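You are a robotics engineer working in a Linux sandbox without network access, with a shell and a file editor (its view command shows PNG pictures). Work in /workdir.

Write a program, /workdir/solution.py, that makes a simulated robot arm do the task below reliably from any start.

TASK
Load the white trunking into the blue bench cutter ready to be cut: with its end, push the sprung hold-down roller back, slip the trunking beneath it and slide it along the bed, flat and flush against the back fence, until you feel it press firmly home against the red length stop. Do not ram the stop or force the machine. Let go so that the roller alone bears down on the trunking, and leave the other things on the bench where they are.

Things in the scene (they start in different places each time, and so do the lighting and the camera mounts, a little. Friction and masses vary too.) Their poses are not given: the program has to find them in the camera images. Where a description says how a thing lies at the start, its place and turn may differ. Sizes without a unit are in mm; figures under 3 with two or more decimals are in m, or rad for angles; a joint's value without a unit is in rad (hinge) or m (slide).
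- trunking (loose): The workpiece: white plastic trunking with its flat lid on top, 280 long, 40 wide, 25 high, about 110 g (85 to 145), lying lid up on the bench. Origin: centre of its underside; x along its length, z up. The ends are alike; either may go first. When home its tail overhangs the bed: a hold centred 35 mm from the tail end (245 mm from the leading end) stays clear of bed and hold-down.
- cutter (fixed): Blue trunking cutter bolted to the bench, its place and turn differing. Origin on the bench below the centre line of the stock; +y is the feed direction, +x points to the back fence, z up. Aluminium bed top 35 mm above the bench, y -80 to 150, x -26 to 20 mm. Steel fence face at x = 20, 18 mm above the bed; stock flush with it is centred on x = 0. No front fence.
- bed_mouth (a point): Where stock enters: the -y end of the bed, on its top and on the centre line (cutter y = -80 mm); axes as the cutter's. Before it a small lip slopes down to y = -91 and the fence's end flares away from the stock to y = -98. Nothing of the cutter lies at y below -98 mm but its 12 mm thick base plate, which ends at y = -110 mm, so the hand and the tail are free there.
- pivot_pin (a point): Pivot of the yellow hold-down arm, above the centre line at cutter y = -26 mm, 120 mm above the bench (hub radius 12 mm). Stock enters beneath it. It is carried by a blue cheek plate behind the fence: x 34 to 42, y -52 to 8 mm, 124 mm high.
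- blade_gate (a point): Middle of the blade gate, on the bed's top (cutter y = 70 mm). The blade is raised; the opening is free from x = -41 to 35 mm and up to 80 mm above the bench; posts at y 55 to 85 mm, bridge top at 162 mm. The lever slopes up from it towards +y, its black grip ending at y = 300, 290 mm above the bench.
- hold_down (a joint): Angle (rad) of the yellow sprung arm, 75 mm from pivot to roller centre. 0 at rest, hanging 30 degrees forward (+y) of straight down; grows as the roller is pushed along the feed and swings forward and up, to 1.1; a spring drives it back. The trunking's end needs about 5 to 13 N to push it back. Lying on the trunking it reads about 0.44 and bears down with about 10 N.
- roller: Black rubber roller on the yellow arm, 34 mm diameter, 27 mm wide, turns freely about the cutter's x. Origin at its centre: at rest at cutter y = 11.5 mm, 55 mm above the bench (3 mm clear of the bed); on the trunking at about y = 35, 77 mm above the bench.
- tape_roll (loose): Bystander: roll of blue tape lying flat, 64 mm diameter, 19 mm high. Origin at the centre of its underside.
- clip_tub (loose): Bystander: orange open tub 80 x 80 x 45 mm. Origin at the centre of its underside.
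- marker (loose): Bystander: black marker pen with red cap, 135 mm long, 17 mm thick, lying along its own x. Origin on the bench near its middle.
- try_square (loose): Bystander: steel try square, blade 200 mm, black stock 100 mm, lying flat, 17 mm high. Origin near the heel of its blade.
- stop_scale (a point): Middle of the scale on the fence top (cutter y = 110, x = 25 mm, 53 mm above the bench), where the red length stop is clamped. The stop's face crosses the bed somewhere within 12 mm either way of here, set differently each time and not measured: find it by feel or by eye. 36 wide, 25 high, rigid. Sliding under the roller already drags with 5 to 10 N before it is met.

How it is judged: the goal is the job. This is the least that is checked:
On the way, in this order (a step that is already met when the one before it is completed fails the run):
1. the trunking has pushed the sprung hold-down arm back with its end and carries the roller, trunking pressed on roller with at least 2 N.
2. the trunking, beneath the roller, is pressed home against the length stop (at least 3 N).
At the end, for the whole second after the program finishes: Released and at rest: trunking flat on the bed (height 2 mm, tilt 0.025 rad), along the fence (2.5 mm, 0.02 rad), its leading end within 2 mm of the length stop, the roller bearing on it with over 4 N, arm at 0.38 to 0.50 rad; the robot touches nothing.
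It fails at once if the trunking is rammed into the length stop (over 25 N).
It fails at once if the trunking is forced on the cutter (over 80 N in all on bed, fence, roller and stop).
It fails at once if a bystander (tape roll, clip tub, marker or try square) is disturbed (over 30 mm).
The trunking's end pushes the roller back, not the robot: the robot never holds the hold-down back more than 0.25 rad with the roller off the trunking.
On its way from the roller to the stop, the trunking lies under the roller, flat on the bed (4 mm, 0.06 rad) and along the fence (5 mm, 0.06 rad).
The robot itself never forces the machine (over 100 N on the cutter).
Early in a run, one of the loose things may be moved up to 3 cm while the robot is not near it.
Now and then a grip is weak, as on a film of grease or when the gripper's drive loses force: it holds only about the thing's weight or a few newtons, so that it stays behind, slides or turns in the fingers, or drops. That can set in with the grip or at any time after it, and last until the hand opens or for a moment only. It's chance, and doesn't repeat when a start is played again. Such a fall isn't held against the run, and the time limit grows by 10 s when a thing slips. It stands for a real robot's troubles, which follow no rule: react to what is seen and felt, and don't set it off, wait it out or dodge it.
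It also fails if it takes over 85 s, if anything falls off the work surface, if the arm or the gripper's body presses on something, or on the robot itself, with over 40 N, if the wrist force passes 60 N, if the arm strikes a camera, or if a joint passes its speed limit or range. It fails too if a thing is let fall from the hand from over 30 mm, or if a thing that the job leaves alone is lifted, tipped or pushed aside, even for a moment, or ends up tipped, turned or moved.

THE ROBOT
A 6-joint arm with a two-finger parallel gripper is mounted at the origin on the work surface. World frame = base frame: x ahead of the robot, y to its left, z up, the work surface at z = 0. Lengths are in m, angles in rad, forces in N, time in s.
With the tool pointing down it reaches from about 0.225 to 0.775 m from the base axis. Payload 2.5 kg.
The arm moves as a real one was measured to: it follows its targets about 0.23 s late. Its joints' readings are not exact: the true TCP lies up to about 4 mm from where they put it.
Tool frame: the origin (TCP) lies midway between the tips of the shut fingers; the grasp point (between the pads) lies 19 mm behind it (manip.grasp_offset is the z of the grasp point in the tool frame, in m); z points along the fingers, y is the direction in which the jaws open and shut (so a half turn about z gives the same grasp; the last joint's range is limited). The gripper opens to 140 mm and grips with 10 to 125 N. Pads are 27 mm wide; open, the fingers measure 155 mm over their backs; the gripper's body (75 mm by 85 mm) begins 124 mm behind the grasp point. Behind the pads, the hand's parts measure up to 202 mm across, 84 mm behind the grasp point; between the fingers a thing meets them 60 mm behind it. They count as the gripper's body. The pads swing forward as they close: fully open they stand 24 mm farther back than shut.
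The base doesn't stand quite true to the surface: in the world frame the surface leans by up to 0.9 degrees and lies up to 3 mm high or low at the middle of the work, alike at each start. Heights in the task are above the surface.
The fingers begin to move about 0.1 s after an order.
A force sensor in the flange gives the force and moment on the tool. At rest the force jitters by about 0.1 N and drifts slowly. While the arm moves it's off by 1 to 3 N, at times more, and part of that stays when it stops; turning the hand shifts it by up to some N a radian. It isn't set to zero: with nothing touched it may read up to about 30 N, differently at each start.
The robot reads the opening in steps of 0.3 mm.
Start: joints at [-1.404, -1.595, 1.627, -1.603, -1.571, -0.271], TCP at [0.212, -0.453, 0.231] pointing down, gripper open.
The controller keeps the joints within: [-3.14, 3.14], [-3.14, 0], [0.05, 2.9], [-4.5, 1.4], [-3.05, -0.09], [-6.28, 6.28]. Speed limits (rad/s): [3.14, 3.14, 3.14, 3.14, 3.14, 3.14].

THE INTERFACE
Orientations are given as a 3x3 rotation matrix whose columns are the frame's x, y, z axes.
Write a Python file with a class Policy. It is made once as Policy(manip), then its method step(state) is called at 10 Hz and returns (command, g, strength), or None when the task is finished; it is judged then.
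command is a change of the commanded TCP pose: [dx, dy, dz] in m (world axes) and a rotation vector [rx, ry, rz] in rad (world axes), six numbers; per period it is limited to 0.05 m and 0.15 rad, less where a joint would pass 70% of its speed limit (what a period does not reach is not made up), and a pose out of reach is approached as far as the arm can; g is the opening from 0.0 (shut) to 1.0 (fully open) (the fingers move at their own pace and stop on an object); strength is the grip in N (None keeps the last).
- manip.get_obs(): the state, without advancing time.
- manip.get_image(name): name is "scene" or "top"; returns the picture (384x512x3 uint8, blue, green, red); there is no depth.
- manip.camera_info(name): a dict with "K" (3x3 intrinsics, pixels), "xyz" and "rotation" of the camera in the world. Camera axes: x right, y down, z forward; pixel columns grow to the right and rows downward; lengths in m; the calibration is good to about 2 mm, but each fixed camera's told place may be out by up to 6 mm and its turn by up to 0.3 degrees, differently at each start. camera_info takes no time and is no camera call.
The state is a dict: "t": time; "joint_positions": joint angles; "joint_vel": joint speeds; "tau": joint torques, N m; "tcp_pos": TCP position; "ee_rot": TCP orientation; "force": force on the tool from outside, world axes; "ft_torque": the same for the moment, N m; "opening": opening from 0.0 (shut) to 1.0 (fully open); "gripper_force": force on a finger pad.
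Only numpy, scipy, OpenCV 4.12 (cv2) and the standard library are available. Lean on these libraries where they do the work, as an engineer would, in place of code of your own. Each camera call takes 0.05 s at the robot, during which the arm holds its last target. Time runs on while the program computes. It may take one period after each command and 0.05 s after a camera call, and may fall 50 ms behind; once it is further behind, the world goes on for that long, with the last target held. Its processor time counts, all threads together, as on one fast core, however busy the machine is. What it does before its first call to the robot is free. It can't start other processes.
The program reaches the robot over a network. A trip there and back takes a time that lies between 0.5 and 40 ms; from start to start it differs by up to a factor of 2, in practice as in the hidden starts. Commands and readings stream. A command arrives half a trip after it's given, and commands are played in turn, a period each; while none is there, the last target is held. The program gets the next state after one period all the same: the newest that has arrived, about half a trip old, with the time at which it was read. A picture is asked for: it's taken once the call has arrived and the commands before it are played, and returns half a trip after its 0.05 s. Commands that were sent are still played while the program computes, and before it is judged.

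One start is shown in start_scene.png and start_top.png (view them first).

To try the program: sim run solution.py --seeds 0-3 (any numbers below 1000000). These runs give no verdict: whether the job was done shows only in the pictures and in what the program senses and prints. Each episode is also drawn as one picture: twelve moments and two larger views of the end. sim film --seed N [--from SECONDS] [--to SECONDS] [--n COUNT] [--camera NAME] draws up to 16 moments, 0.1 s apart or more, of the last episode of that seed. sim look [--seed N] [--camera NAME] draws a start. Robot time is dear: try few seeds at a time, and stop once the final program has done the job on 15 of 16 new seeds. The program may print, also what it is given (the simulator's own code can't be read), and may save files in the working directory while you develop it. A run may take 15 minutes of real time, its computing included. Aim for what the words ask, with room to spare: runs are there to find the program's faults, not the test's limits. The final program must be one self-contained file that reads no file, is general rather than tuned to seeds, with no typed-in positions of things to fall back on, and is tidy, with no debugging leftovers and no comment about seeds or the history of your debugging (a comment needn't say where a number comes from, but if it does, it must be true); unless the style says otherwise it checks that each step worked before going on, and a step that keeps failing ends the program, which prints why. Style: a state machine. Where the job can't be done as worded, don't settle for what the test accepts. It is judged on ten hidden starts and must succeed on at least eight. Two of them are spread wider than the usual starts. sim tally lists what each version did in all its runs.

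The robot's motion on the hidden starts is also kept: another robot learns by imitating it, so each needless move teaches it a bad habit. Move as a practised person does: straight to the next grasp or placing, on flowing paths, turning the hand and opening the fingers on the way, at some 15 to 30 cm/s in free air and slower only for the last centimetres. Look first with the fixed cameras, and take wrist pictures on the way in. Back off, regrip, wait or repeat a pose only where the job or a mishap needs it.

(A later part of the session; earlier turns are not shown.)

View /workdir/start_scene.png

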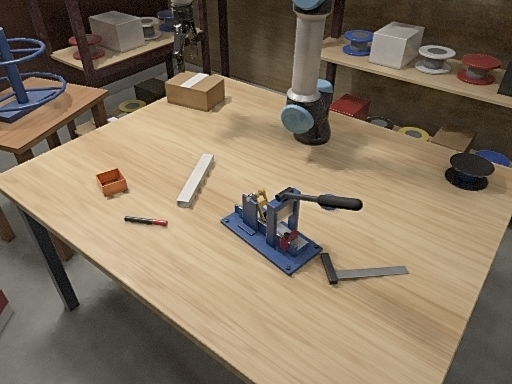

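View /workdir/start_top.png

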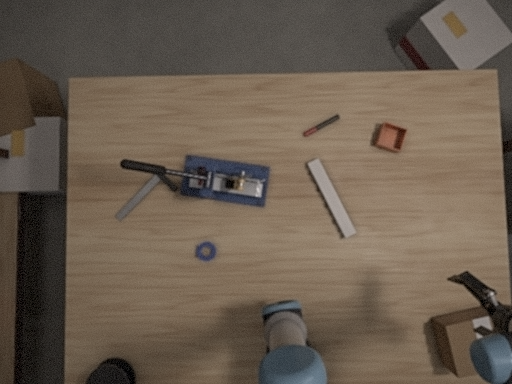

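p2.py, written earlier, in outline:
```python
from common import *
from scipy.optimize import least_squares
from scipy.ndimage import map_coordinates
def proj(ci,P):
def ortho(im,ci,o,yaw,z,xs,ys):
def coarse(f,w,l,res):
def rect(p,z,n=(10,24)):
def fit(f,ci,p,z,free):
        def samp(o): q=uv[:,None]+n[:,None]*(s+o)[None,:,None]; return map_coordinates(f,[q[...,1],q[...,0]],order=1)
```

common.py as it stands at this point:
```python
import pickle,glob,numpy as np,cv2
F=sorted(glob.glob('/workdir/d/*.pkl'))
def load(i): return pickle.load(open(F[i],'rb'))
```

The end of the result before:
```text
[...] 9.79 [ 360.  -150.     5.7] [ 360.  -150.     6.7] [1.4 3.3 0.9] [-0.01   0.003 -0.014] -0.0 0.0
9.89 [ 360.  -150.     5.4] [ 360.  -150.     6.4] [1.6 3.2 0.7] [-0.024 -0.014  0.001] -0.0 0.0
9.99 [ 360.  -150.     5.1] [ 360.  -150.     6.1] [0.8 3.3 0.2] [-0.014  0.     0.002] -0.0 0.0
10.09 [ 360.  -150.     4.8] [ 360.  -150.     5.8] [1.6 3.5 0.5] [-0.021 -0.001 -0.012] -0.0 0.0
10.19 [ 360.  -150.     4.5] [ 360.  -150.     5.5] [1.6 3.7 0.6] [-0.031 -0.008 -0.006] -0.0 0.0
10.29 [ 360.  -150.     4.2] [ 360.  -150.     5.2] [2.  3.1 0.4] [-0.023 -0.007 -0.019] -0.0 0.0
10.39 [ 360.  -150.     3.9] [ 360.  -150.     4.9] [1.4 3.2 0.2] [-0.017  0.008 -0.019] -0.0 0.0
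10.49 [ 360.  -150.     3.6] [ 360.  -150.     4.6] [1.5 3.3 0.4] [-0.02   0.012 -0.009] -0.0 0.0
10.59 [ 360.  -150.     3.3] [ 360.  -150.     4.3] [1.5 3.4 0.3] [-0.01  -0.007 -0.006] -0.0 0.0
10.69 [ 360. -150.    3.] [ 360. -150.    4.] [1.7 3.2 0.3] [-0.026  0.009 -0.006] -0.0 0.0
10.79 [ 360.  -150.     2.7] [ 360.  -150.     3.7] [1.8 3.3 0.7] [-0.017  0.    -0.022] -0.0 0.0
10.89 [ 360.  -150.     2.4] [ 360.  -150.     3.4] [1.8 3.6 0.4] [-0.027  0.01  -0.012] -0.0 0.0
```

```bash
cd /workdir; cat > p3.py <<'E'
import pickle,glob,numpy as np
L=pickle.load(open(sorted(glob.glob('logs/probe*'))[0],'rb'))
P=np.array([(.4,-.4,5.2),(.58,-.42,4.4),(.36,-.15,3.2),(.36,.15,1.3),(.6,0,.9),(.73,.1,-.25)])
A=np.c_[np.ones(6),P[:,:2]]; c=np.linalg.lstsq(A,P[:,2],rcond=None)[0]; print(c,A@c-P[:,2])
F=np.array([s['force'] for s,_ in L]);M=np.array([s['ft_torque'] for s,_ in L]);G=np.array([s['gripper_force'] for s,_ in L])
for i in range(20,len(L)-1):
    if G[i]>3 and G[i]>=G[i-6:i+3].max():
        f=F[i-2:i].mean(0)-F[i-14:i-9].mean(0);m=M[i-2:i].mean(0)-M[i-14:i-9].mean(0);print(f.round(2),m.round(3),(m[0]*f[1]-m[1]*f[0])/(f[:2]@f[:2]))
from p2 import *
# stop, seen from both cameras
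rows=[]
for i in range(12):
    d=load(i); im=np.mean(d['top'][:2],0).astype(np.float32); ci=d['top_i']; sc=np.mean(d['scene'][:1],0).astype(np.float32)
    xs=np.arange(.2,.95,.005);ys=np.arange(-.6,.65,.005)
    m,loc,a=coarse(np.clip(blue(ortho(im,ci,(0,0),0,.012,xs,ys)),-.1,.05),.14,.29,.005)
    f=cv2.GaussianBlur(im,(0,0),.7); fs=cv2.GaussianBlur(sc,(0,0),.7)
    p,e=fit(f[...,0]-f[...,2],ci,[xs[loc[0]],ys[loc[1]],a,.14,.29],.012,3)
    q,e2=fit(fs[...,0]-fs[...,2],d['scene_i'],p,.009,3)
    R=lambda a:np.array([[np.cos(a),-np.sin(a)],[np.sin(a),np.cos(a)]])
    A=ortho(im,ci,p[:2]-R(p[2])@[.01,.035],p[2],.06,np.arange(-.04,.06,.0005),np.arange(.07,.16,.0005))*1.5
    Y,Z=np.meshgrid(np.arange(.07,.16,.0005),np.arange(.09,0,-.0005)); o=q[:2]-R(q[2])@[.01,.035]
    W=np.stack([0*Y+.035,Y],-1)@R(q[2]).T+o; uv=proj(d['scene_i'],np.dstack([W,Z])).astype(np.float32)
    B=cv2.remap(sc,uv[...,0],uv[...,1],cv2.INTER_CUBIC)
    t=np.hstack([A.transpose(1,0,2)[:180],B]); t[:6,::20]=255; t[:,80]=(0,255,0); t[:,260]=(0,255,0)
    rows.append(t)
cv2.imwrite('z1.png',np.clip(np.vstack([np.hstack(rows[k*4:k*4+4]) for k in range(3)]),0,255).astype(np.uint8))
E
python3 p3.py
```

View /workdir/z1.png

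```text
[ 4.06966669 -4.98538895 -7.55240054] [-0.10352868 -0.04985068  0.20778675 -0.15793341  0.17843332 -0.0749073 ]
[-4.72  5.84 16.11] [ 2.04   1.645 -0.048] 0.34904545397039316
[-7.84  6.49 24.22] [ 2.228  3.047 -0.027] 0.37009853543189164
[-13.67  -1.84  31.43] [-0.528  4.903 -0.006] 0.35731620348389886
[-6.23  1.04 13.06] [ 0.279  2.264 -0.003] 0.3605523781963382
```

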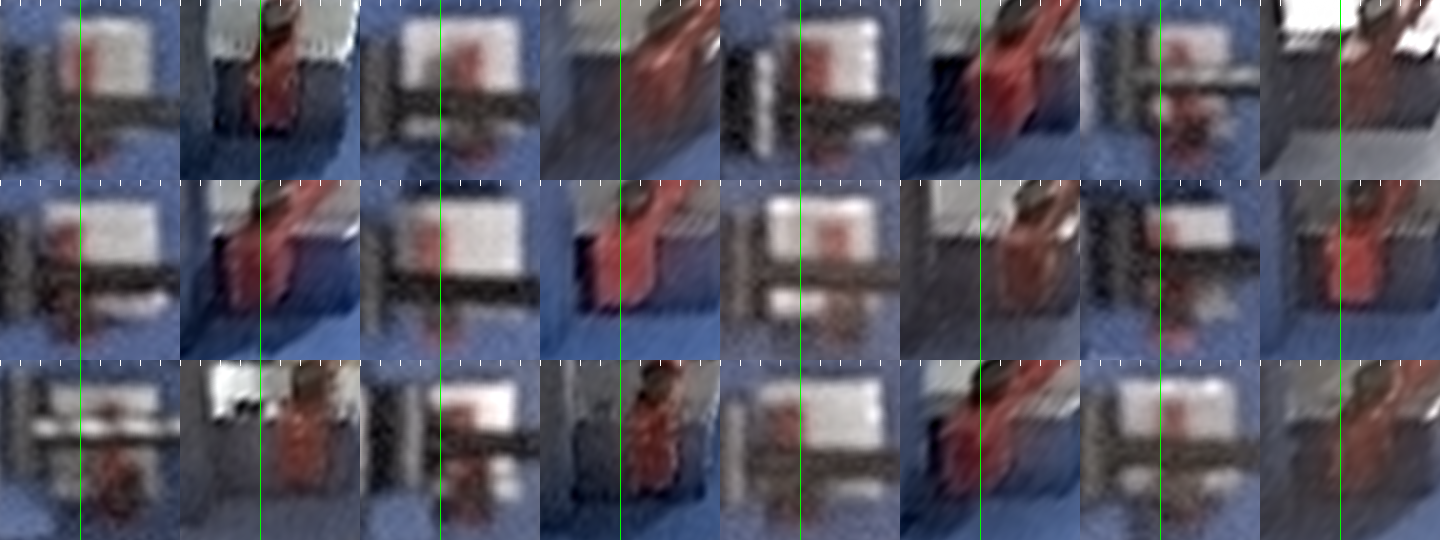

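```bash
cd /workdir; cat > vis.py <<'E'
"""Load the trunking into the bench cutter.

A state machine:  survey -> reach -> grip -> carry -> enter -> feed -> press ->
release -> verify.  Each state is a generator that yields one hand pose per
control period and returns the name of the next state.  A slip leads through
withdraw / set_down / release to a fresh look and a new grip.

All poses are [x, y, z, yaw, pitch] in the bench frame (z = 0 on the bench).
The trunking's pose is that of its hold point, on its underside; yaw and pitch
give the direction of its leading end.  The hand's pose is that of the trunking
it would be holding.
"""
import cv2
import numpy as np
from scipy.ndimage import map_coordinates
from scipy.optimize import least_squares
from scipy.spatial.transform import Rotation

cv2.setNumThreads(1)

# Robot and bench. The bench plane was calibrated by touching it with the fingertips.
PERIOD = 0.1
FULL_OPENING = 0.140
BENCH_ORIGIN = np.array([0.0, 0.0, 0.0041])
BENCH_ROT = Rotation.from_rotvec([-0.0076, 0.0050, 0.0]).as_matrix()
SENSOR_LEVER = 0.358            # force sensor to fingertips
REACH_RANGE = (0.24, 0.77)

# Trunking, and where it is held.
LENGTH, WIDTH, HEIGHT = 0.280, 0.040, 0.025
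TAIL = 0.031                    # hold point to tail end
NOSE = LENGTH - TAIL            # hold point to leading end
TIP_HEIGHT = 0.004              # TCP above the trunking's underside

# Cutter, in its own frame. The plate's outline was measured in the pictures.
PLATE_CENTRE = np.array([0.011, 0.035, 0.012])
PLATE_WIDTH, PLATE_LENGTH = 0.140, 0.290
BED_Z = 0.035
MOUTH_Y = -0.080
STOP_RANGE = (0.098, 0.122)
STOP_HALF_THICKNESS = 0.004

X, Y, Z, YAW, PITCH = range(5)


class Failure(Exception):
    """The job cannot go on."""


def wrap(angle, period=2 * np.pi):
    return (angle + period / 2) % period - period / 2


def axes(pose):
    """Columns: along the trunking, to its left, up from its lid."""
    cy, sy, cp, sp = np.cos(pose[YAW]), np.sin(pose[YAW]), np.cos(pose[PITCH]), np.sin(pose[PITCH])
    return np.array([[cy * cp, -sy, -cy * sp], [sy * cp, cy, -sy * sp], [sp, 0.0, cp]])


def shifted(pose, along=0.0, left=0.0, up=0.0):
    return np.r_[pose[:3] + axes(pose) @ [along, left, up], pose[3:]]


def end_for_end(pose):
    """The same trunking with its other end leading."""
    return np.r_[shifted(pose, NOSE - TAIL)[:3], pose[YAW] + np.pi, -pose[PITCH]]


class Frame:
    """A frame on the bench, turned about the vertical."""

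    def __init__(self, x=0.0, y=0.0, yaw=0.0):
        self.origin, self.yaw = np.array([x, y, 0.0]), yaw
        self.rot = axes([0, 0, 0, yaw, 0])

    def to_bench(self, points):
        return np.asarray(points) @ self.rot.T + self.origin

    def to_local(self, points):
        return (np.asarray(points) - self.origin) @ self.rot


# ---------------------------------------------------------------- vision

def grid(xs, ys, z):
    gx, gy = np.meshgrid(xs, ys)
    return np.stack([gx, gy, np.full_like(gx, z)], -1)


def warmth(bgr):
    """Positive on wood, about zero on white and grey, negative on blue."""
    return (bgr[..., 2] - bgr[..., 0]) / (bgr.sum(-1) + 30)


def redness(bgr):
    return (bgr[..., 2] - bgr[..., 1]) / (bgr.sum(-1) + 30)


class View:
    """A picture with its camera. `offset` is how far this camera sees things displaced."""

    def __init__(self, image, info, offset=0.0):
        self.image = cv2.GaussianBlur(image.astype(np.float32), (0, 0), 0.7)
        self.K = info["K"]
        self.position = (info["xyz"] - BENCH_ORIGIN) @ BENCH_ROT - offset
        self.rot = BENCH_ROT.T @ info["rotation"]
        blue, green, red = cv2.split(self.image)
        self.whiteness = np.log(np.minimum(np.minimum(blue, green), red) + 10)
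        self.blueness = (blue - red) / 100

    def project(self, points):
        rays = (points - self.position) @ self.rot
        return rays[..., :2] / rays[..., 2:] * np.diag(self.K)[:2] + self.K[:2, 2]

    def colours(self, points):
        """The colours seen at a 2-D grid of bench points."""
        return cv2.remap(self.image, self.project(points).astype(np.float32), None, cv2.INTER_LINEAR)

    def sample(self, feature, pixels):
        return map_coordinates(getattr(self, feature), [pixels[..., 1], pixels[..., 0]], order=1)


class Outline:
    """Points round a level rectangle, with their outward normals and the side (0 to 3) they are on."""

    def __init__(self, x_range, y_range, z, spacing=0.01):
        points, normals, sides = [], [], []
        for axis, (across, along) in enumerate([(x_range, y_range), (y_range, x_range)]):
            run = np.linspace(along[0] + 0.008, along[1] - 0.008, max(6, int(np.ptp(along) / spacing)))
            for k, edge in enumerate(across):
                side = np.full((len(run), 3), z)
                side[:, axis], side[:, 1 - axis] = edge, run
                points.append(side)
                normals.append(np.tile(np.eye(3)[axis] * (2 * k - 1), (len(run), 1)))
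                sides.append(np.full(len(run), 2 * axis + k))
        self.points, self.normals, self.sides = map(np.concatenate, (points, normals, sides))

    def placed(self, pose):
        return self.points @ axes(pose).T + pose[:3]

    def in_view(self, view, pose):
        """The points' pixels and their outward unit normals in the picture."""
        points, rot = self.placed(pose), axes(pose)
        pixels = view.project(points)
        tangents = view.project(points + 1e-3 * np.cross(self.normals, [0, 0, 1]) @ rot.T) - pixels
        normals = tangents[:, ::-1] * [1, -1]
        return pixels, normals / np.linalg.norm(normals, axis=1, keepdims=True)

    def contrast(self, view, feature, pose):
        """How well each point sits on an edge with more of the feature inside: -1 to 1."""
        pixels, normals = self.in_view(view, pose)
        step = view.sample(feature, pixels - 1.5 * normals) - view.sample(feature, pixels + 1.5 * normals)
        return np.clip(step / 0.15, -1, 1)

    def find_edges(self, view, feature, pose, reach):
        """The strongest edge within `reach` pixels of each point, and whether there is one."""
        pixels, normals = self.in_view(view, pose)
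        steps = np.arange(-reach - 0.8, reach + 0.81, 0.1)
        profile = view.sample(feature, pixels[:, None] + normals[:, None] * steps[:, None])
        fall = profile[:, :-16] - profile[:, 16:]
        best = fall.argmax(1)
        found = (best > 0) & (best < fall.shape[1] - 1) & (fall.max(1) > 0.05)
        return pixels + normals * steps[best + 8, None], normals, found

    def fit(self, views, feature, guess, spread):
        """Fit the pose to the edges seen. `spread` is how far each of its numbers may be off (0: known).

        Returns the pose and, for each side, the share of it that the best view confirms.
        """
        free = np.flatnonzero(spread)
        scale = np.asarray(spread)[free]

        def pose_of(params):
            pose = np.array(guess, float)
            pose[free] += params * scale
            return pose

        def misses(params):
            points = self.placed(pose_of(params))
            return [((view.project(points) - edge) * normal).sum(1) * found
                    for view, (edge, normal, found) in zip(views, edges)]

        params = np.zeros(len(free))
        for reach in (3.0, 1.8):
            edges = [self.find_edges(view, feature, pose_of(params), reach) for view in views]
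            params = least_squares(lambda p: np.concatenate(misses(p) + [0.3 * p]), params,
                                   loss="cauchy", f_scale=0.4, max_nfev=12, xtol=1e-3, ftol=1e-3).x
        hits = [found & (np.abs(miss) < 1.0) for miss, (_, _, found) in zip(misses(params), edges)]
        return pose_of(params), np.array([max(h[self.sides == k].mean() for h in hits) for k in range(4)])


LID = Outline((-TAIL, NOSE), (-WIDTH / 2, WIDTH / 2), HEIGHT)
PLATE = Outline((-PLATE_WIDTH / 2, PLATE_WIDTH / 2), (-PLATE_LENGTH / 2, PLATE_LENGTH / 2), 0.0)
TAIL_END, NOSE_END = 0, 1       # the lid's short sides

CELL = 0.005
WORK_AREA = (np.arange(0.12, 0.90, CELL), np.arange(-0.68, 0.62, CELL))


def best_rectangle(likeness, area, size, yaws):
    """Where a rectangle best fits a likeness map of `area`: its score, centre and yaw."""
    half = int((max(size) / 2 + 0.03) / CELL)
    cells = grid(*[np.arange(-half, half + 1) * CELL] * 2, 0.0)
    best = (-np.inf, None, None)
    for yaw in yaws:
        beyond = (np.abs(Frame(yaw=yaw).to_local(cells)[..., :2]) - np.array(size) / 2).max(-1)
        inside, around = (beyond < 0) & (beyond > -0.025), (beyond > 0.002) & (beyond < 0.02)
        kernel = inside / inside.sum() - around / around.sum()
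        scores = cv2.filter2D(likeness, -1, kernel.astype(np.float32), borderType=cv2.BORDER_CONSTANT)
        _, score, _, (col, row) = cv2.minMaxLoc(scores)
        if score > best[0]:
            best = (score, np.array([area[0][col], area[1][row]]), yaw)
    return best


class Cutter(Frame):
    """The cutter and its length stop, as the top camera sees them."""

    def __init__(self, top):
        warm = warmth(top.colours(grid(*WORK_AREA, PLATE_CENTRE[Z])))
        likeness = np.clip((np.median(warm) - warm - 0.03) / 0.12, 0, 1)
        _, centre, yaw = best_rectangle(likeness, WORK_AREA, (PLATE_WIDTH, PLATE_LENGTH),
                                        np.radians(np.arange(-90, 90, 5)))
        plate = np.r_[centre, PLATE_CENTRE[Z], yaw, 0.0]
        for _ in range(2):
            plate, seen = PLATE.fit([top], "blueness", plate, [0.02, 0.02, 0, 0.1, 0])
        if seen.min() < 0.3:
            raise Failure("the cutter's base plate is not to be seen")
        frames = [Frame(*(plate[:3] - Frame(yaw=yaw).to_bench(PLATE_CENTRE))[:2], yaw)
                  for yaw in (plate[YAW], plate[YAW] + np.pi)]
        frame = max(frames, key=lambda f: self.hub_yellowness(top, f))
        super().__init__(*frame.origin[:2], frame.yaw)
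        self.stop_y = self.find_stop(top)

    @staticmethod
    def hub_yellowness(top, frame):
        patch = grid(np.linspace(-0.015, 0.015, 9), np.linspace(-0.035, -0.005, 9), 0.11)
        bgr = top.colours(frame.to_bench(patch))
        return (bgr[..., 1] - bgr[..., 0]).mean()

    def find_stop(self, top):
        """The y of the stop's face; the nearest it could be if it is not plain to see."""
        ys = np.arange(0.088, 0.142, 0.001)
        red = redness(top.colours(self.to_bench(grid(np.linspace(-0.016, 0.012, 12), ys, 0.058))))
        profile = np.sort(red, axis=1)[:, -5:].mean(1)
        profile -= np.percentile(profile, 20)
        if profile.max() < 0.02:
            return STOP_RANGE[0]
        weights = np.clip(profile - profile.max() / 2, 0, None)
        return np.clip(np.average(ys, weights=weights) - STOP_HALF_THICKNESS, *STOP_RANGE)

    def roller_is_up(self, top):
        """Whether the black roller is nearer its place on the trunking than its place at rest."""
        def brightness(y, z):
            patch = grid(np.linspace(-0.007, 0.007, 5), np.linspace(y - 0.004, y + 0.004, 5), z)
            return top.colours(self.to_bench(patch)).mean()
        return brightness(0.042, 0.085) < brightness(0.010, 0.07)

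    def stock_pose(self, nose_y, x=0.0, z=BED_Z):
        """The pose of trunking that lies along the feed with its leading end at `nose_y`."""
        return np.r_[self.to_bench([x, nose_y - NOSE, z]), self.yaw + np.pi / 2, 0.0]

    def nose(self, pose):
        return self.to_local(shifted(pose, NOSE)[:3])

    def distance(self, points):
        """How far points are from the base plate, seen from above (negative over it)."""
        local = np.abs(self.to_local(points) - PLATE_CENTRE)[..., :2]
        return (local - [PLATE_WIDTH / 2, PLATE_LENGTH / 2]).max(-1)

    def resting(self, pose):
        """Loose trunking at this place, leaning on the plate or the bed where it reaches over them."""
        pose = np.r_[pose[:2], 0.0, pose[YAW], 0.0]
        if self.distance(shifted(pose, -TAIL)[:3]) < self.distance(shifted(pose, NOSE)[:3]):
            pose = end_for_end(pose)
        run = np.linspace(0.02, LENGTH, 53)
        points = pose[:3] + np.outer(run - TAIL, axes(pose)[:, 0])
        x, y, _ = self.to_local(points).T
        floor = np.where((np.abs(x) < 0.045) & (y > MOUTH_Y) & (y < 0.15), BED_Z,
                         np.where(self.distance(points) < 0, PLATE_CENTRE[Z], 0.0))
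        slope = (floor / run).max()
        pose[Z], pose[PITCH] = slope * TAIL, np.arctan(slope)
        return pose


def find_loose_trunking(top, cutter, near=None):
    """The trunking's pose in the top view, or None. `near` narrows the search to around a pose."""
    area, yaws = WORK_AREA, np.radians(np.arange(-90, 90, 4))
    if near is not None:
        span = np.arange(-0.21, 0.21, CELL)
        area = [c + span for c in shifted(near, LENGTH / 2 - TAIL)[:2]]
        yaws = near[YAW] + np.radians(np.arange(-24, 25, 4))
    points = grid(*area, HEIGHT)
    bgr = top.colours(points)
    paler = np.median(warmth(bgr)) - warmth(bgr)
    likeness = np.clip(paler / 0.07, 0, 1) * (paler < 0.16) * (bgr[..., 0] > 0.8 * np.median(bgr[..., 0]))
    likeness[cutter.distance(points) < 0.005] = 0
    score, centre, yaw = best_rectangle(likeness, area, (LENGTH, WIDTH), yaws)
    if score < 0.3:
        return None
    pose = shifted(np.r_[centre, 0.0, yaw, 0.0], TAIL - LENGTH / 2)
    for _ in range(2):
        pose, seen = LID.fit([top], "whiteness", cutter.resting(pose), [0.02, 0.02, 0, 0.1, 0])
    return pose if seen[:2].max() >= 0.5 and seen[2:].min() >= 0.35 else None


def best_match(views, poses, mask=slice(None)):
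    """Of the poses, the one whose lid outline has the most contrast in the views."""
    return max(poses, key=lambda p: sum(LID.contrast(v, "whiteness", p)[mask].mean() for v in views))


class Clutter:
    """Distance to whatever lies on the bench other than the trunking."""

    def __init__(self, top, trunking):
        points = grid(*WORK_AREA, HEIGHT)
        bgr = top.colours(points)
        things = (np.abs(warmth(bgr) - np.median(warmth(bgr))) > 0.07) | (bgr.sum(-1) < 0.4 * np.median(bgr.sum(-1)))
        local = (points - shifted(trunking, LENGTH / 2 - TAIL)[:3]) @ axes(trunking)
        things &= (np.abs(local[..., :2]) > [LENGTH / 2 + 0.01, WIDTH / 2 + 0.008]).any(-1)
        things = cv2.morphologyEx(things.astype(np.uint8), cv2.MORPH_OPEN, np.ones((2, 2), np.uint8))
        self.gaps = CELL * cv2.distanceTransform(1 - things, cv2.DIST_L2, 5)

    def gap(self, points):
        cells = (np.reshape(points, (-1, 3))[:, :2] - [WORK_AREA[0][0], WORK_AREA[1][0]]) / CELL
        return map_coordinates(self.gaps, cells.T[::-1], order=1, mode="nearest").min()
E
cat > t1.py <<'E'
from common import *
from vis import *
import time
np.set_printoptions(precision=1,suppress=True,linewidth=200)
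ims=[]
for i in range(len(F)):
    d=load(i); t0=time.process_time()
    top=View(np.mean(d['top'][:2],0),d['top_i']); sc=View(d['scene'][0],d['scene_i'])
    c=Cutter(top); t1=time.process_time(); p=find_loose_trunking(top,c); t2=time.process_time()
    cand=[p+[dx,dy,0,0,0] for dx in np.arange(-.018,.019,.006) for dy in np.arange(-.018,.019,.006)]
    q,seen=LID.fit([sc],'whiteness',best_match([sc],cand),[.02,.02,0,.02,0]); t3=time.process_time()
    top1=View(d['top'][3],d['top_i']);p2=find_loose_trunking(top1,c,p); t4=time.process_time(); c2=Cutter(top1)
    cl=Clutter(top,p)
    print(i,c.origin[:2]*1e3,round(c.yaw*1e3),'%.1f %.1f %.1f'%(c.stop_y*1e3,c2.stop_y*1e3,(c2.yaw-c.yaw)*1e3),c.roller_is_up(top),p*1e3,(q-p)[[0,1,3]]*1e3,seen,(p2-p)[[0,1,3]]*1e3,np.diff([t0,t1,t2,t3,t4])*1e3)
    ims.append(np.clip(cl.gaps*5000,0,255).astype(np.uint8))
cv2.imwrite('z1.png',np.vstack([np.hstack(ims[:8]),np.hstack(ims[8:16])]))
E
python3 t1.py
```

View /workdir/z1.png

```text
0 [557.9 236.9] 225 107.1 107.2 0.1 False [ 674.5 -292.2    0.  2425.7    0. ] [16.7  1.1  2.2] [1. 1. 1. 1.] [-0.2 -0.1 -0.6] [320.4 311.2  40.4  75.8]
Traceback (most recent call last):
  File "/workdir/t1.py", line 10, in <module>
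    cand=[p+[dx,dy,0,0,0] for dx in np.arange(-.018,.019,.006) for dy in np.arange(-.018,.019,.006)]
          ~^~~~~~~~~~~~~~
TypeError: unsupported operand type(s) for +: 'NoneType' and 'list'
```

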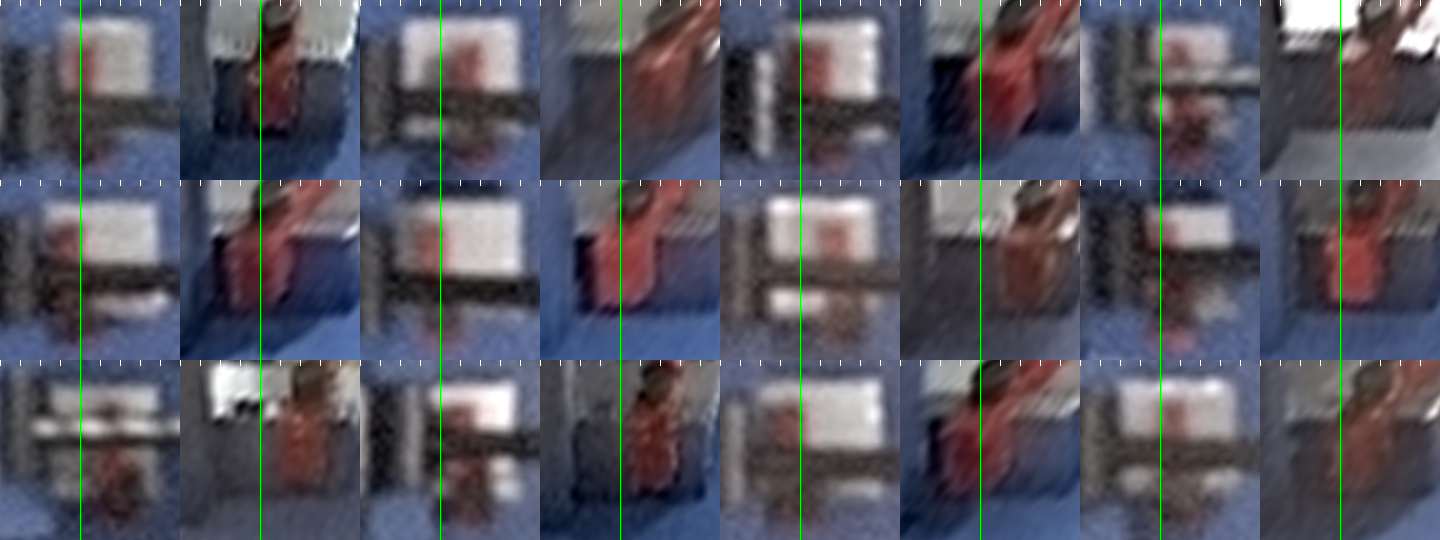

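```bash
cd /workdir; python3 - <<'E'
s=open('vis.py').read()
a=s.index('def best_rectangle'); b=s.index('class Cutter')
s=s[:a]+'''def best_rectangle(likeness, area, size, yaws):
    """Where a rectangle stands out best from its surroundings in a likeness map of `area`.

    Returns its score, centre and yaw.
    """
    likeness = likeness.astype(np.float32)
    nx, ny = (2 * int(s / CELL / 2) + 1 for s in size)
    side = int(np.hypot(*likeness.shape))
    middle = (np.array(likeness.shape[::-1]) - 1) / 2
    best = (-np.inf, None, None)
    for yaw in yaws:
        rot = Frame(yaw=yaw).rot[:2, :2]
        to_map = np.c_[rot, middle - rot @ [side / 2, side / 2]]
        turned = cv2.warpAffine(likeness, to_map, (side, side), flags=cv2.INTER_LINEAR | cv2.WARP_INVERSE_MAP)
        flanks, ends = cv2.blur(turned, (nx, 3)), cv2.blur(turned, (3, ny))
        flank = np.maximum(np.roll(flanks, ny // 2 + 3, 0), np.roll(flanks, -(ny // 2 + 3), 0))
        end = np.roll(ends, nx // 2 + 2, 1) + np.roll(ends, -(nx // 2 + 2), 1)
        _, score, _, cell = cv2.minMaxLoc(cv2.blur(turned, (nx, ny)) - flank - 0.1 * end)
        if score > best[0]:
            best = (score, [area[0][0], area[1][0]] + CELL * to_map @ [*cell, 1], yaw)
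    return best


'''+s[b:]
s=s.replace("likeness = np.clip((np.median(warm) - warm - 0.03) / 0.12, 0, 1)","likeness = np.clip((np.median(warm) - warm - 0.05) / 0.15, 0, 1)")
open('vis.py','w').write(s)
s=open('t1.py').read()
s=s.replace("    cand=","    if p is None: print(i,'none'); continue\n    cand=")
open('t1.py','w').write(s)
E
python3 t1.py
```

View /workdir/z1.png

```text
0 [557.9 236.9] 225 107.1 107.2 0.1 False [ 674.4 -292.2    0.  2425.4    0. ] [16.8  1.1  2.7] [1. 1. 1. 1.] [-0.1 -0.1 -0.4] [197.2 176.7  45.8  55.8]
1 none
2 [598. 135.] -204 110.5 110.2 -0.8 False [ 533.4 -246.5    0.  2607.1    0. ] [-2.1  7.6  2.1] [1. 1. 1. 1.] [-0.  -0.2 -5.4] [165.  196.5  45.7  45.1]
3 [508.2 224.5] -211 116.6 116.8 -1.0 False [ 605.2 -180.7    0.  2627.5    0. ] [-4.  -5.9 12.7] [1. 1. 1. 1.] [-0.3 -0.  -1.4] [183.3 206.3  43.1  51.7]
4 [539.3  79.2] -112 98.1 98.3 -0.2 False [ 475.9 -479.3    0.  1065.     0. ] [ 6.1 -6.5 -3.5] [1. 1. 1. 1.] [0.  0.2 2.1] [191.8 208.6  49.   47. ]
5 none
6 [522.4 111.9] -62 122.0 122.0 1.4 False [ 395.4 -356.2    0.   961.1    0. ] [ 6.1  0.9 -5.5] [1. 1. 1. 1.] [ 0.1  0.2 -0.4] [177.3 170.2  41.5  46. ]
7 [465.4 202.7] -131 107.0 107.3 -1.1 False [ 546.8 -465.     0.  1832.5    0. ] [-3.6  6.  -6.4] [1. 1. 1. 1.] [0.2 0.3 1.4] [183.8 187.2  49.7  53.4]
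8 [419.  132.4] 143 121.9 122.0 0.4 False [ 521.8 -361.3    0.  3089.7    0. ] [ 8.9  1.2 -7.9] [1.  1.  1.  0.8] [-0.3  0.1 -0.5] [170.9 195.5  50.3  65.6]
9 [476.2 213.1] 136 117.4 117.4 0.7 False [ 440.  -294.2    0.  1028.4    0. ] [-1.4  5.8 -5.2] [1. 1. 1. 1.] [-0.1  0.   0.1] [174.2 159.9  34.3  46.9]
10 [576.6  52.7] -120 99.1 99.2 0.0 False [ 620.4 -268.     0.  2364.4    0. ] [-8.5 -3.4  3.9] [1. 1. 1. 1.] [0.2 0.2 1.5] [171.5 178.9  46.7  49.3]
11 [503.6  64.7] -177 111.6 111.7 -0.3 False [ 461.6 -414.     0.  2171.     0. ] [  8.3   7.3 -11.8] [1. 1. 1. 1.] [-0.2 -0.2 -2.1] [165.5 191.6  42.   52.3]
12 [588.4 103.4] -233 103.4 103.6 0.1 False [ 591.5 -416.5    0.  2421.9    0. ] [  4.8  -4.  -18.5] [0.7 0.  1.  0.8] [-0.   0.5  1.2] [163.7 171.3  41.   44.9]
13 [422.9 232.8] -159 107.6 107.8 0.5 False [ 399.6 -193.9    0.   193.4    0. ] [9.6 0.1 0.2] [1. 1. 1. 1.] [ 0.  -0.3  1.2] [202.  190.2  39.8  48.3]
14 none
15 [485.4 117.6] -225 113.9 115.3 -1.6 False [ 452.4 -298.5    0.  2028.4    0. ] [ 5.2 12.6 -1.9] [1. 1. 1. 1.] [ 0.1 -0.1  0.1] [156.3 191.7  37.9  47.2]
Traceback (most recent call last):
  File "/workdir/t1.py", line 17, in <module>
    cv2.imwrite('z1.png',np.vstack([np.hstack(ims[:8]),np.hstack(ims[8:16])]))
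                         ~~~~~~~~~^^^^^^^^^^^^^^^^^^^^^^^^^^^^^^^^^^^^^^^^^^^
ValueError: all the input array dimensions except for the concatenation axis must match exactly, but along dimension 1, the array at index 0 has size 1248 and the array at index 1 has size 780
```

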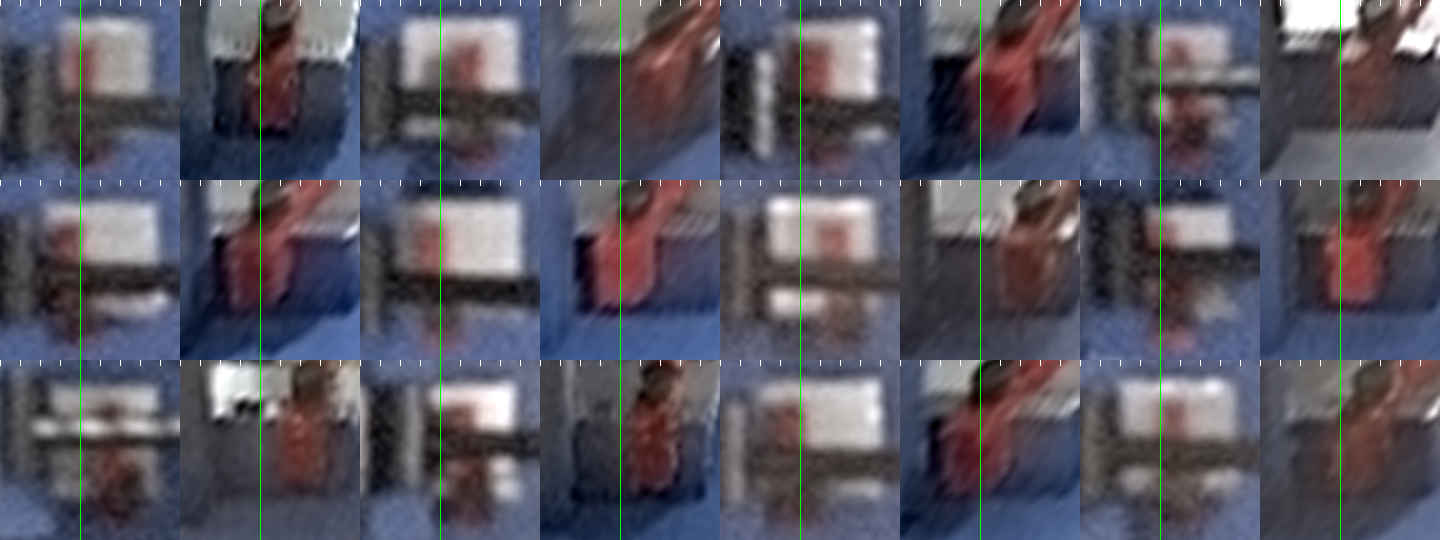

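```bash
cd /workdir; cat > t2.py <<'E'
from common import *
import vis
from vis import *
np.set_printoptions(precision=3,suppress=True,linewidth=200)
o=vis.best_rectangle; ims=[]
def br(l,a,s,y):
    r=o(l,a,s,y); print(r); ims.append(np.clip(l*255,0,255).astype(np.uint8)); return r
vis.best_rectangle=br
of=Outline.fit
def f(s,v,*a):
    r=of(s,v,*a); print('  ',a[1],r); return r
Outline.fit=f
for i in (1,5,14,12):
    d=load(i); top=View(np.mean(d['top'][:2],0),d['top_i']); c=Cutter(top); find_loose_trunking(top,c)
cv2.imwrite('z2.png',cv2.resize(np.vstack([np.hstack(ims[0::2]),np.hstack(ims[1::2])]),None,fx=2,fy=2))
E
python3 t2.py
```

View /workdir/z2.png

```text
(0.6104404926300049, array([0.567, 0.084]), np.float64(-0.2617993877991494))
   [ 0.567  0.084  0.012 -0.262  0.   ] (array([ 0.567,  0.082,  0.012, -0.246,  0.   ]), array([0.964, 1.   , 1.   , 1.   ]))
   [ 0.567  0.082  0.012 -0.246  0.   ] (array([ 0.567,  0.082,  0.012, -0.246,  0.   ]), array([0.964, 1.   , 1.   , 1.   ]))
(0.8624943494796753, array([ 0.496, -0.336]), np.float64(-0.3141592653589793))
   [ 0.599 -0.37   0.     2.827  0.   ] (array([ 0.6  , -0.366,  0.   ,  2.859,  0.   ]), array([1.  , 1.  , 1.  , 0.25]))
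   [ 0.6   -0.366  0.     2.859  0.   ] (array([ 0.6  , -0.366,  0.   ,  2.859,  0.   ]), array([1.   , 1.   , 1.   , 0.179]))
(0.6240907907485962, array([0.61 , 0.055]), np.float64(0.0))
   [0.61  0.055 0.012 0.    0.   ] (array([0.61 , 0.054, 0.012, 0.04 , 0.   ]), array([0.893, 1.   , 1.   , 1.   ]))
   [0.61  0.054 0.012 0.04  0.   ] (array([0.61 , 0.054, 0.012, 0.04 , 0.   ]), array([0.893, 1.   , 1.   , 1.   ]))
(0.8574308156967163, array([ 0.457, -0.364]), np.float64(-0.5235987755982988))
   [ 0.552 -0.419  0.     2.618  0.   ] (array([ 0.55 , -0.415,  0.   ,  2.612,  0.   ]), array([1., 1., 1., 0.]))
   [ 0.55  -0.415  0.     2.612  0.   ] (array([ 0.55 , -0.416,  0.   ,  2.612,  0.   ]), array([1., 1., 1., 0.]))
(0.5949313044548035, array([0.623, 0.249]), np.float64(0.17453292519943295))
   [0.623 0.249 0.012 0.175 0.   ] (array([0.623, 0.249, 0.012, 0.182, 0.   ]), array([0.893, 1.   , 1.   , 1.   ]))
   [0.623 0.249 0.012 0.182 0.   ] (array([0.623, 0.249, 0.012, 0.182, 0.   ]), array([0.893, 1.   , 1.   , 1.   ]))
(0.8819695711135864, array([ 0.6 , -0.17]), np.float64(-1.5707963267948966))
   [ 0.6   -0.279  0.     1.571  0.   ] (array([ 0.598, -0.281,  0.   ,  1.57 ,  0.   ]), array([1.   , 1.   , 1.   , 0.071]))
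   [ 0.598 -0.281  0.     1.57   0.   ] (array([ 0.598, -0.281,  0.   ,  1.571,  0.   ]), array([1.   , 1.   , 1.   , 0.071]))
(0.5954954624176025, array([0.607, 0.135]), np.float64(-0.2617993877991494))
   [ 0.607  0.135  0.012 -0.262  0.   ] (array([ 0.607,  0.135,  0.012, -0.233,  0.   ]), array([0.964, 1.   , 1.   , 1.   ]))
   [ 0.607  0.135  0.012 -0.233  0.   ] (array([ 0.607,  0.135,  0.012, -0.233,  0.   ]), array([0.964, 1.   , 1.   , 0.929]))
(0.8451584577560425, array([ 0.506, -0.344]), np.float64(-0.7330382858376184))
   [ 0.587 -0.417  0.     2.409  0.   ] (array([ 0.591, -0.417,  0.   ,  2.421,  0.   ]), array([1., 1., 1., 1.]))
   [ 0.591 -0.417  0.     2.421  0.   ] (array([ 0.592, -0.416,  0.   ,  2.422,  0.   ]), array([1., 1., 1., 1.]))
```

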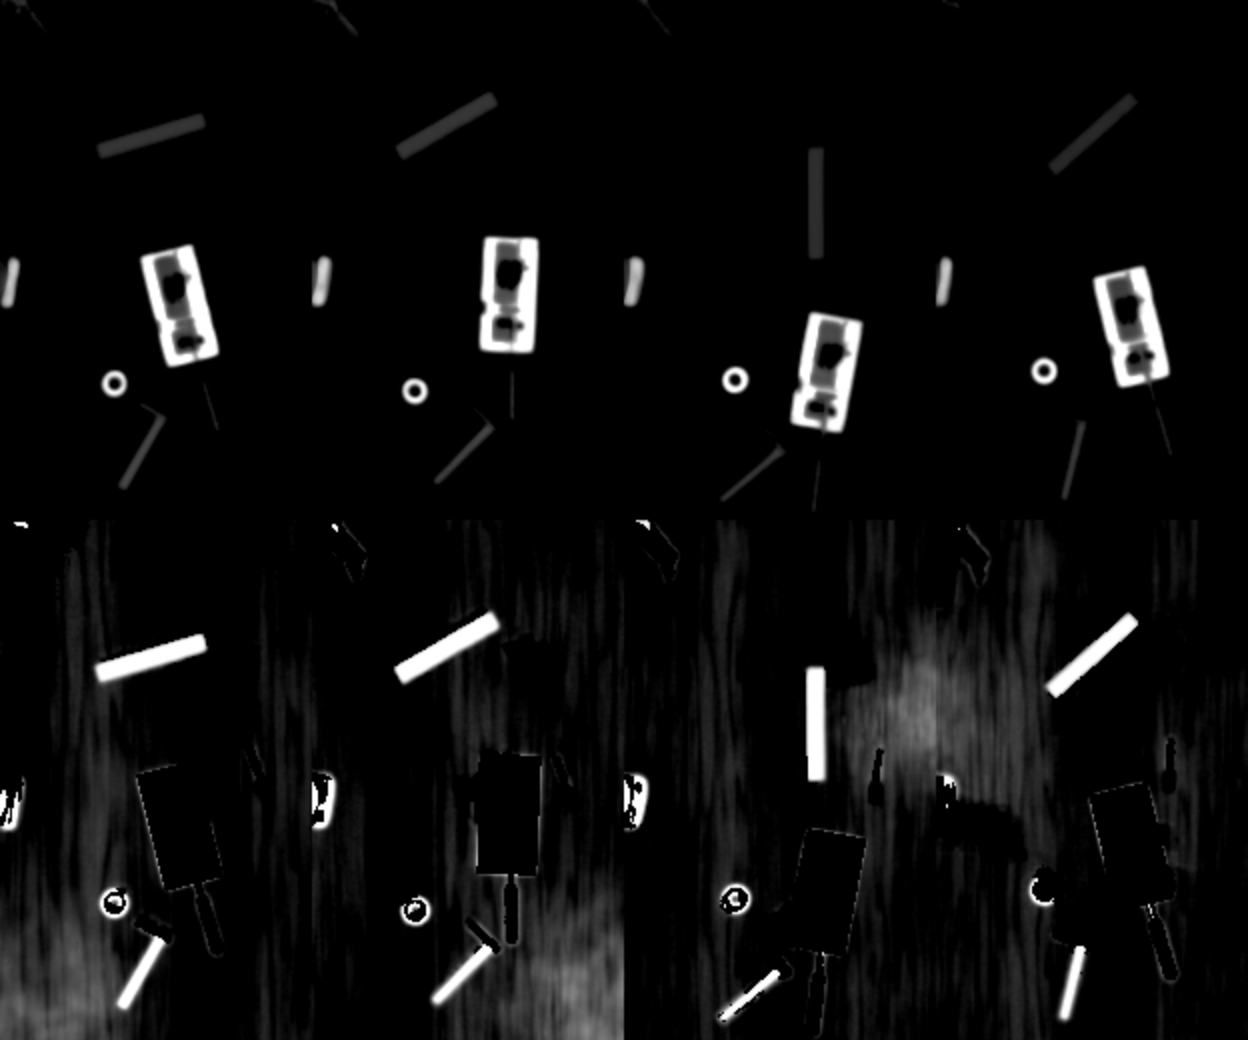

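```bash
cd /workdir; python3 - <<'E'
s=open('vis.py').read()
s=s.replace('''    """Points round a level rectangle, with their outward normals and the side (0 to 3) they are on."""

    def __init__(self, x_range, y_range, z, spacing=0.01):
''','''    """Points round the top face of a box, with their outward normals and the side (0 to 3) they are on."""

    def __init__(self, x_range, y_range, height, spacing=0.01):
        self.height = height
''').replace("np.full((len(run), 3), z)","np.full((len(run), 3), height)")
a=s.index('    def find_edges'); b=s.index('    def fit(')
s=s[:a]+'''    def find_edges(self, view, feature, pose, reach):
        """For each point: the strongest edge within `reach` pixels, its normal, whether there is one,
        and the width of the side wall there if it is too thin in the picture to tell from the top."""
        pixels, normals = self.in_view(view, pose)
        feet = view.project(self.placed(shifted(pose, up=-self.height)))
        wall = ((feet - pixels) * normals).sum(1)
        wall *= (wall > 0) & (wall < 4)
        steps = np.arange(-reach - 0.8, reach + 4.81, 0.1)
        profile = view.sample(feature, pixels[:, None] + normals[:, None] * steps[:, None])
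        offsets = steps[8:-8]
        fall = (profile[:, :-16] - profile[:, 16:]) * (offsets < reach + wall[:, None])
        offset = offsets[fall.argmax(1)]
        found = (np.abs(offset - wall / 2) < reach + wall / 2 - 0.15) & (fall.max(1) > 0.04)
        return pixels + normals * offset[:, None], normals, found, wall

'''+s[b:]
s=s.replace('''            return [((view.project(points) - edge) * normal).sum(1) * found
                    for view, (edge, normal, found) in zip(views, edges)]
''','''            result = []
            for view, (edge, normal, found, wall) in zip(views, edges):
                outside = ((edge - view.project(points)) * normal).sum(1)
                result.append((outside - np.clip(outside, 0, wall)) * found)
            return result
''').replace("(_, _, found) in zip","(_, _, found, _) in zip")
s=s.replace("(-PLATE_LENGTH / 2, PLATE_LENGTH / 2), 0.0)","(-PLATE_LENGTH / 2, PLATE_LENGTH / 2), PLATE_HEIGHT)")
s=s.replace("PLATE_CENTRE = np.array([0.011, 0.035, 0.012])\nPLATE_WIDTH, PLATE_LENGTH = 0.140, 0.290","PLATE_CENTRE = np.array([0.011, 0.035, 0.0])\nPLATE_WIDTH, PLATE_LENGTH, PLATE_HEIGHT = 0.139, 0.289, 0.012")
s=s.replace("np.r_[centre, PLATE_CENTRE[Z], yaw, 0.0]","np.r_[centre, 0.0, yaw, 0.0]").replace("PLATE_CENTRE[Z]","PLATE_HEIGHT")
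open('vis.py','w').write(s)
E
python3 t1.py
```

View /workdir/z1.png

```text
0 [558.  236.9] 225 107.1 107.4 0.1 False [ 674.7 -292.5    0.  2428.     0. ] [15.   2.3 -1.3] [1. 1. 1. 1.] [-0.3  0.1 -0.7] [211.8 210.3  42.8  65.3]
1 [548.4  50.9] -246 117.7 117.7 1.1 False [ 599.2 -371.8    0.  2846.5    0. ] [ 1.1  5.4 18. ] [1. 1. 1. 1.] [0.1 0.1 0. ] [202.2 185.1  35.7  48.8]
2 [598.3 135. ] -204 110.4 110.2 -0.5 False [ 531.4 -249.8    0.  2591.8    0. ] [-0.1 10.9 16.7] [1. 1. 1. 1.] [-0.   0.1  0.5] [163.7 185.   46.1  53.9]
3 [508.2 224.2] -211 116.9 116.9 -0.8 False [ 604.8 -181.4    0.  2625.7    0. ] [-5. -4. 16.] [1. 1. 1. 1.] [-0.2 -0.1 -0.7] [183.2 202.5  42.5  50.2]
4 [539.3  79.1] -112 98.1 98.5 -0.2 False [ 475.8 -480.2    0.  1060.8    0. ] [ 5.4 -5.6  4.8] [1. 1. 1. 1.] [ 0.   0.  -0.4] [158.  194.5  51.9  59.6]
5 [600.7  18.7] 40 100.8 100.9 0.2 False [ 548.  -420.8    0.  2619.6    0. ] [ 6.2 11.2 10.6] [1.  1.  0.7 1. ] [ 0.1 -0.2 -0.4] [174.2 191.8  53.   59.1]
6 [522.5 111.8] -61 122.0 122.0 0.4 False [ 395.6 -356.9    0.   959.8    0. ] [ 5.5  2.1 -2.1] [1. 1. 1. 1.] [ 0.1  0.  -0.5] [162.1 222.8  45.   50.5]
7 [465.6 202.9] -131 106.7 107.1 -1.7 False [ 546.9 -465.6    0.  1833.1    0. ] [-3.7  6.8 -6.7] [1. 1. 1. 1.] [-0.2  0.6  0.4] [181.4 196.5  43.5  52. ]
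8 [419.  132.4] 143 121.8 121.8 0.8 False [ 521.5 -363.9    0.  3081.6    0. ] [9.2 3.7 0.8] [1.  1.  1.  0.9] [-0.1 -0.3 -2.1] [199.7 213.   45.9  65.2]
9 [476.2 213.1] 136 117.4 117.6 0.4 False [ 440.3 -294.5    0.  1020.6    0. ] [-2.2  6.1  4.4] [1. 1. 1. 1.] [-0.2 -0.3  0.9] [205.2 240.1  47.2  56.3]
10 [576.8  52.7] -120 99.1 99.2 0.2 False [ 619.5 -269.8    0.  2363.1    0. ] [-7.6 -1.5  5.1] [1. 1. 1. 1.] [ 0.  -0.   0.6] [179.7 215.4  44.2  54.2]
11 [503.7  64.7] -177 111.6 111.6 -0.1 False [ 461.1 -414.6    0.  2169.3    0. ] [  8.9   7.7 -10. ] [1. 1. 1. 1.] [-0.1 -0.1 -2.1] [164.5 170.1  30.2  38.2]
12 [588.6 103.4] -233 103.3 103.3 -0.4 False [ 590.  -418.4    0.  2414.3    0. ] [16.2 -9.9 -4.7] [0.  0.7 1.  0.8] [-0.   0.1  0.7] [153.2 182.7  41.   52.5]
13 [423.  232.7] -160 107.7 107.8 0.2 False [ 399.8 -194.7    0.   193.2    0. ] [9.5 0.9 0.2] [1. 1. 1. 1.] [-0.2 -0.5  2.4] [174.3 189.3  46.6  49. ]
14 [619.  212.9] 182 112.8 113.4 0.7 False [ 598.3 -282.2    0.  1575.4    0. ] [ 4.7  8.6 -8.4] [1. 1. 1. 1.] [ 0.4 -0.2  0.9] [143.2 161.2  40.   50.3]
15 [485.4 117.5] -225 114.0 115.3 -2.6 False [ 452.1 -299.3    0.  2028.3    0. ] [ 5.5 13.3 -1.5] [1. 1. 1. 1.] [-0.1  0.   0.1] [177.3 196.1  38.9  51.2]
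```

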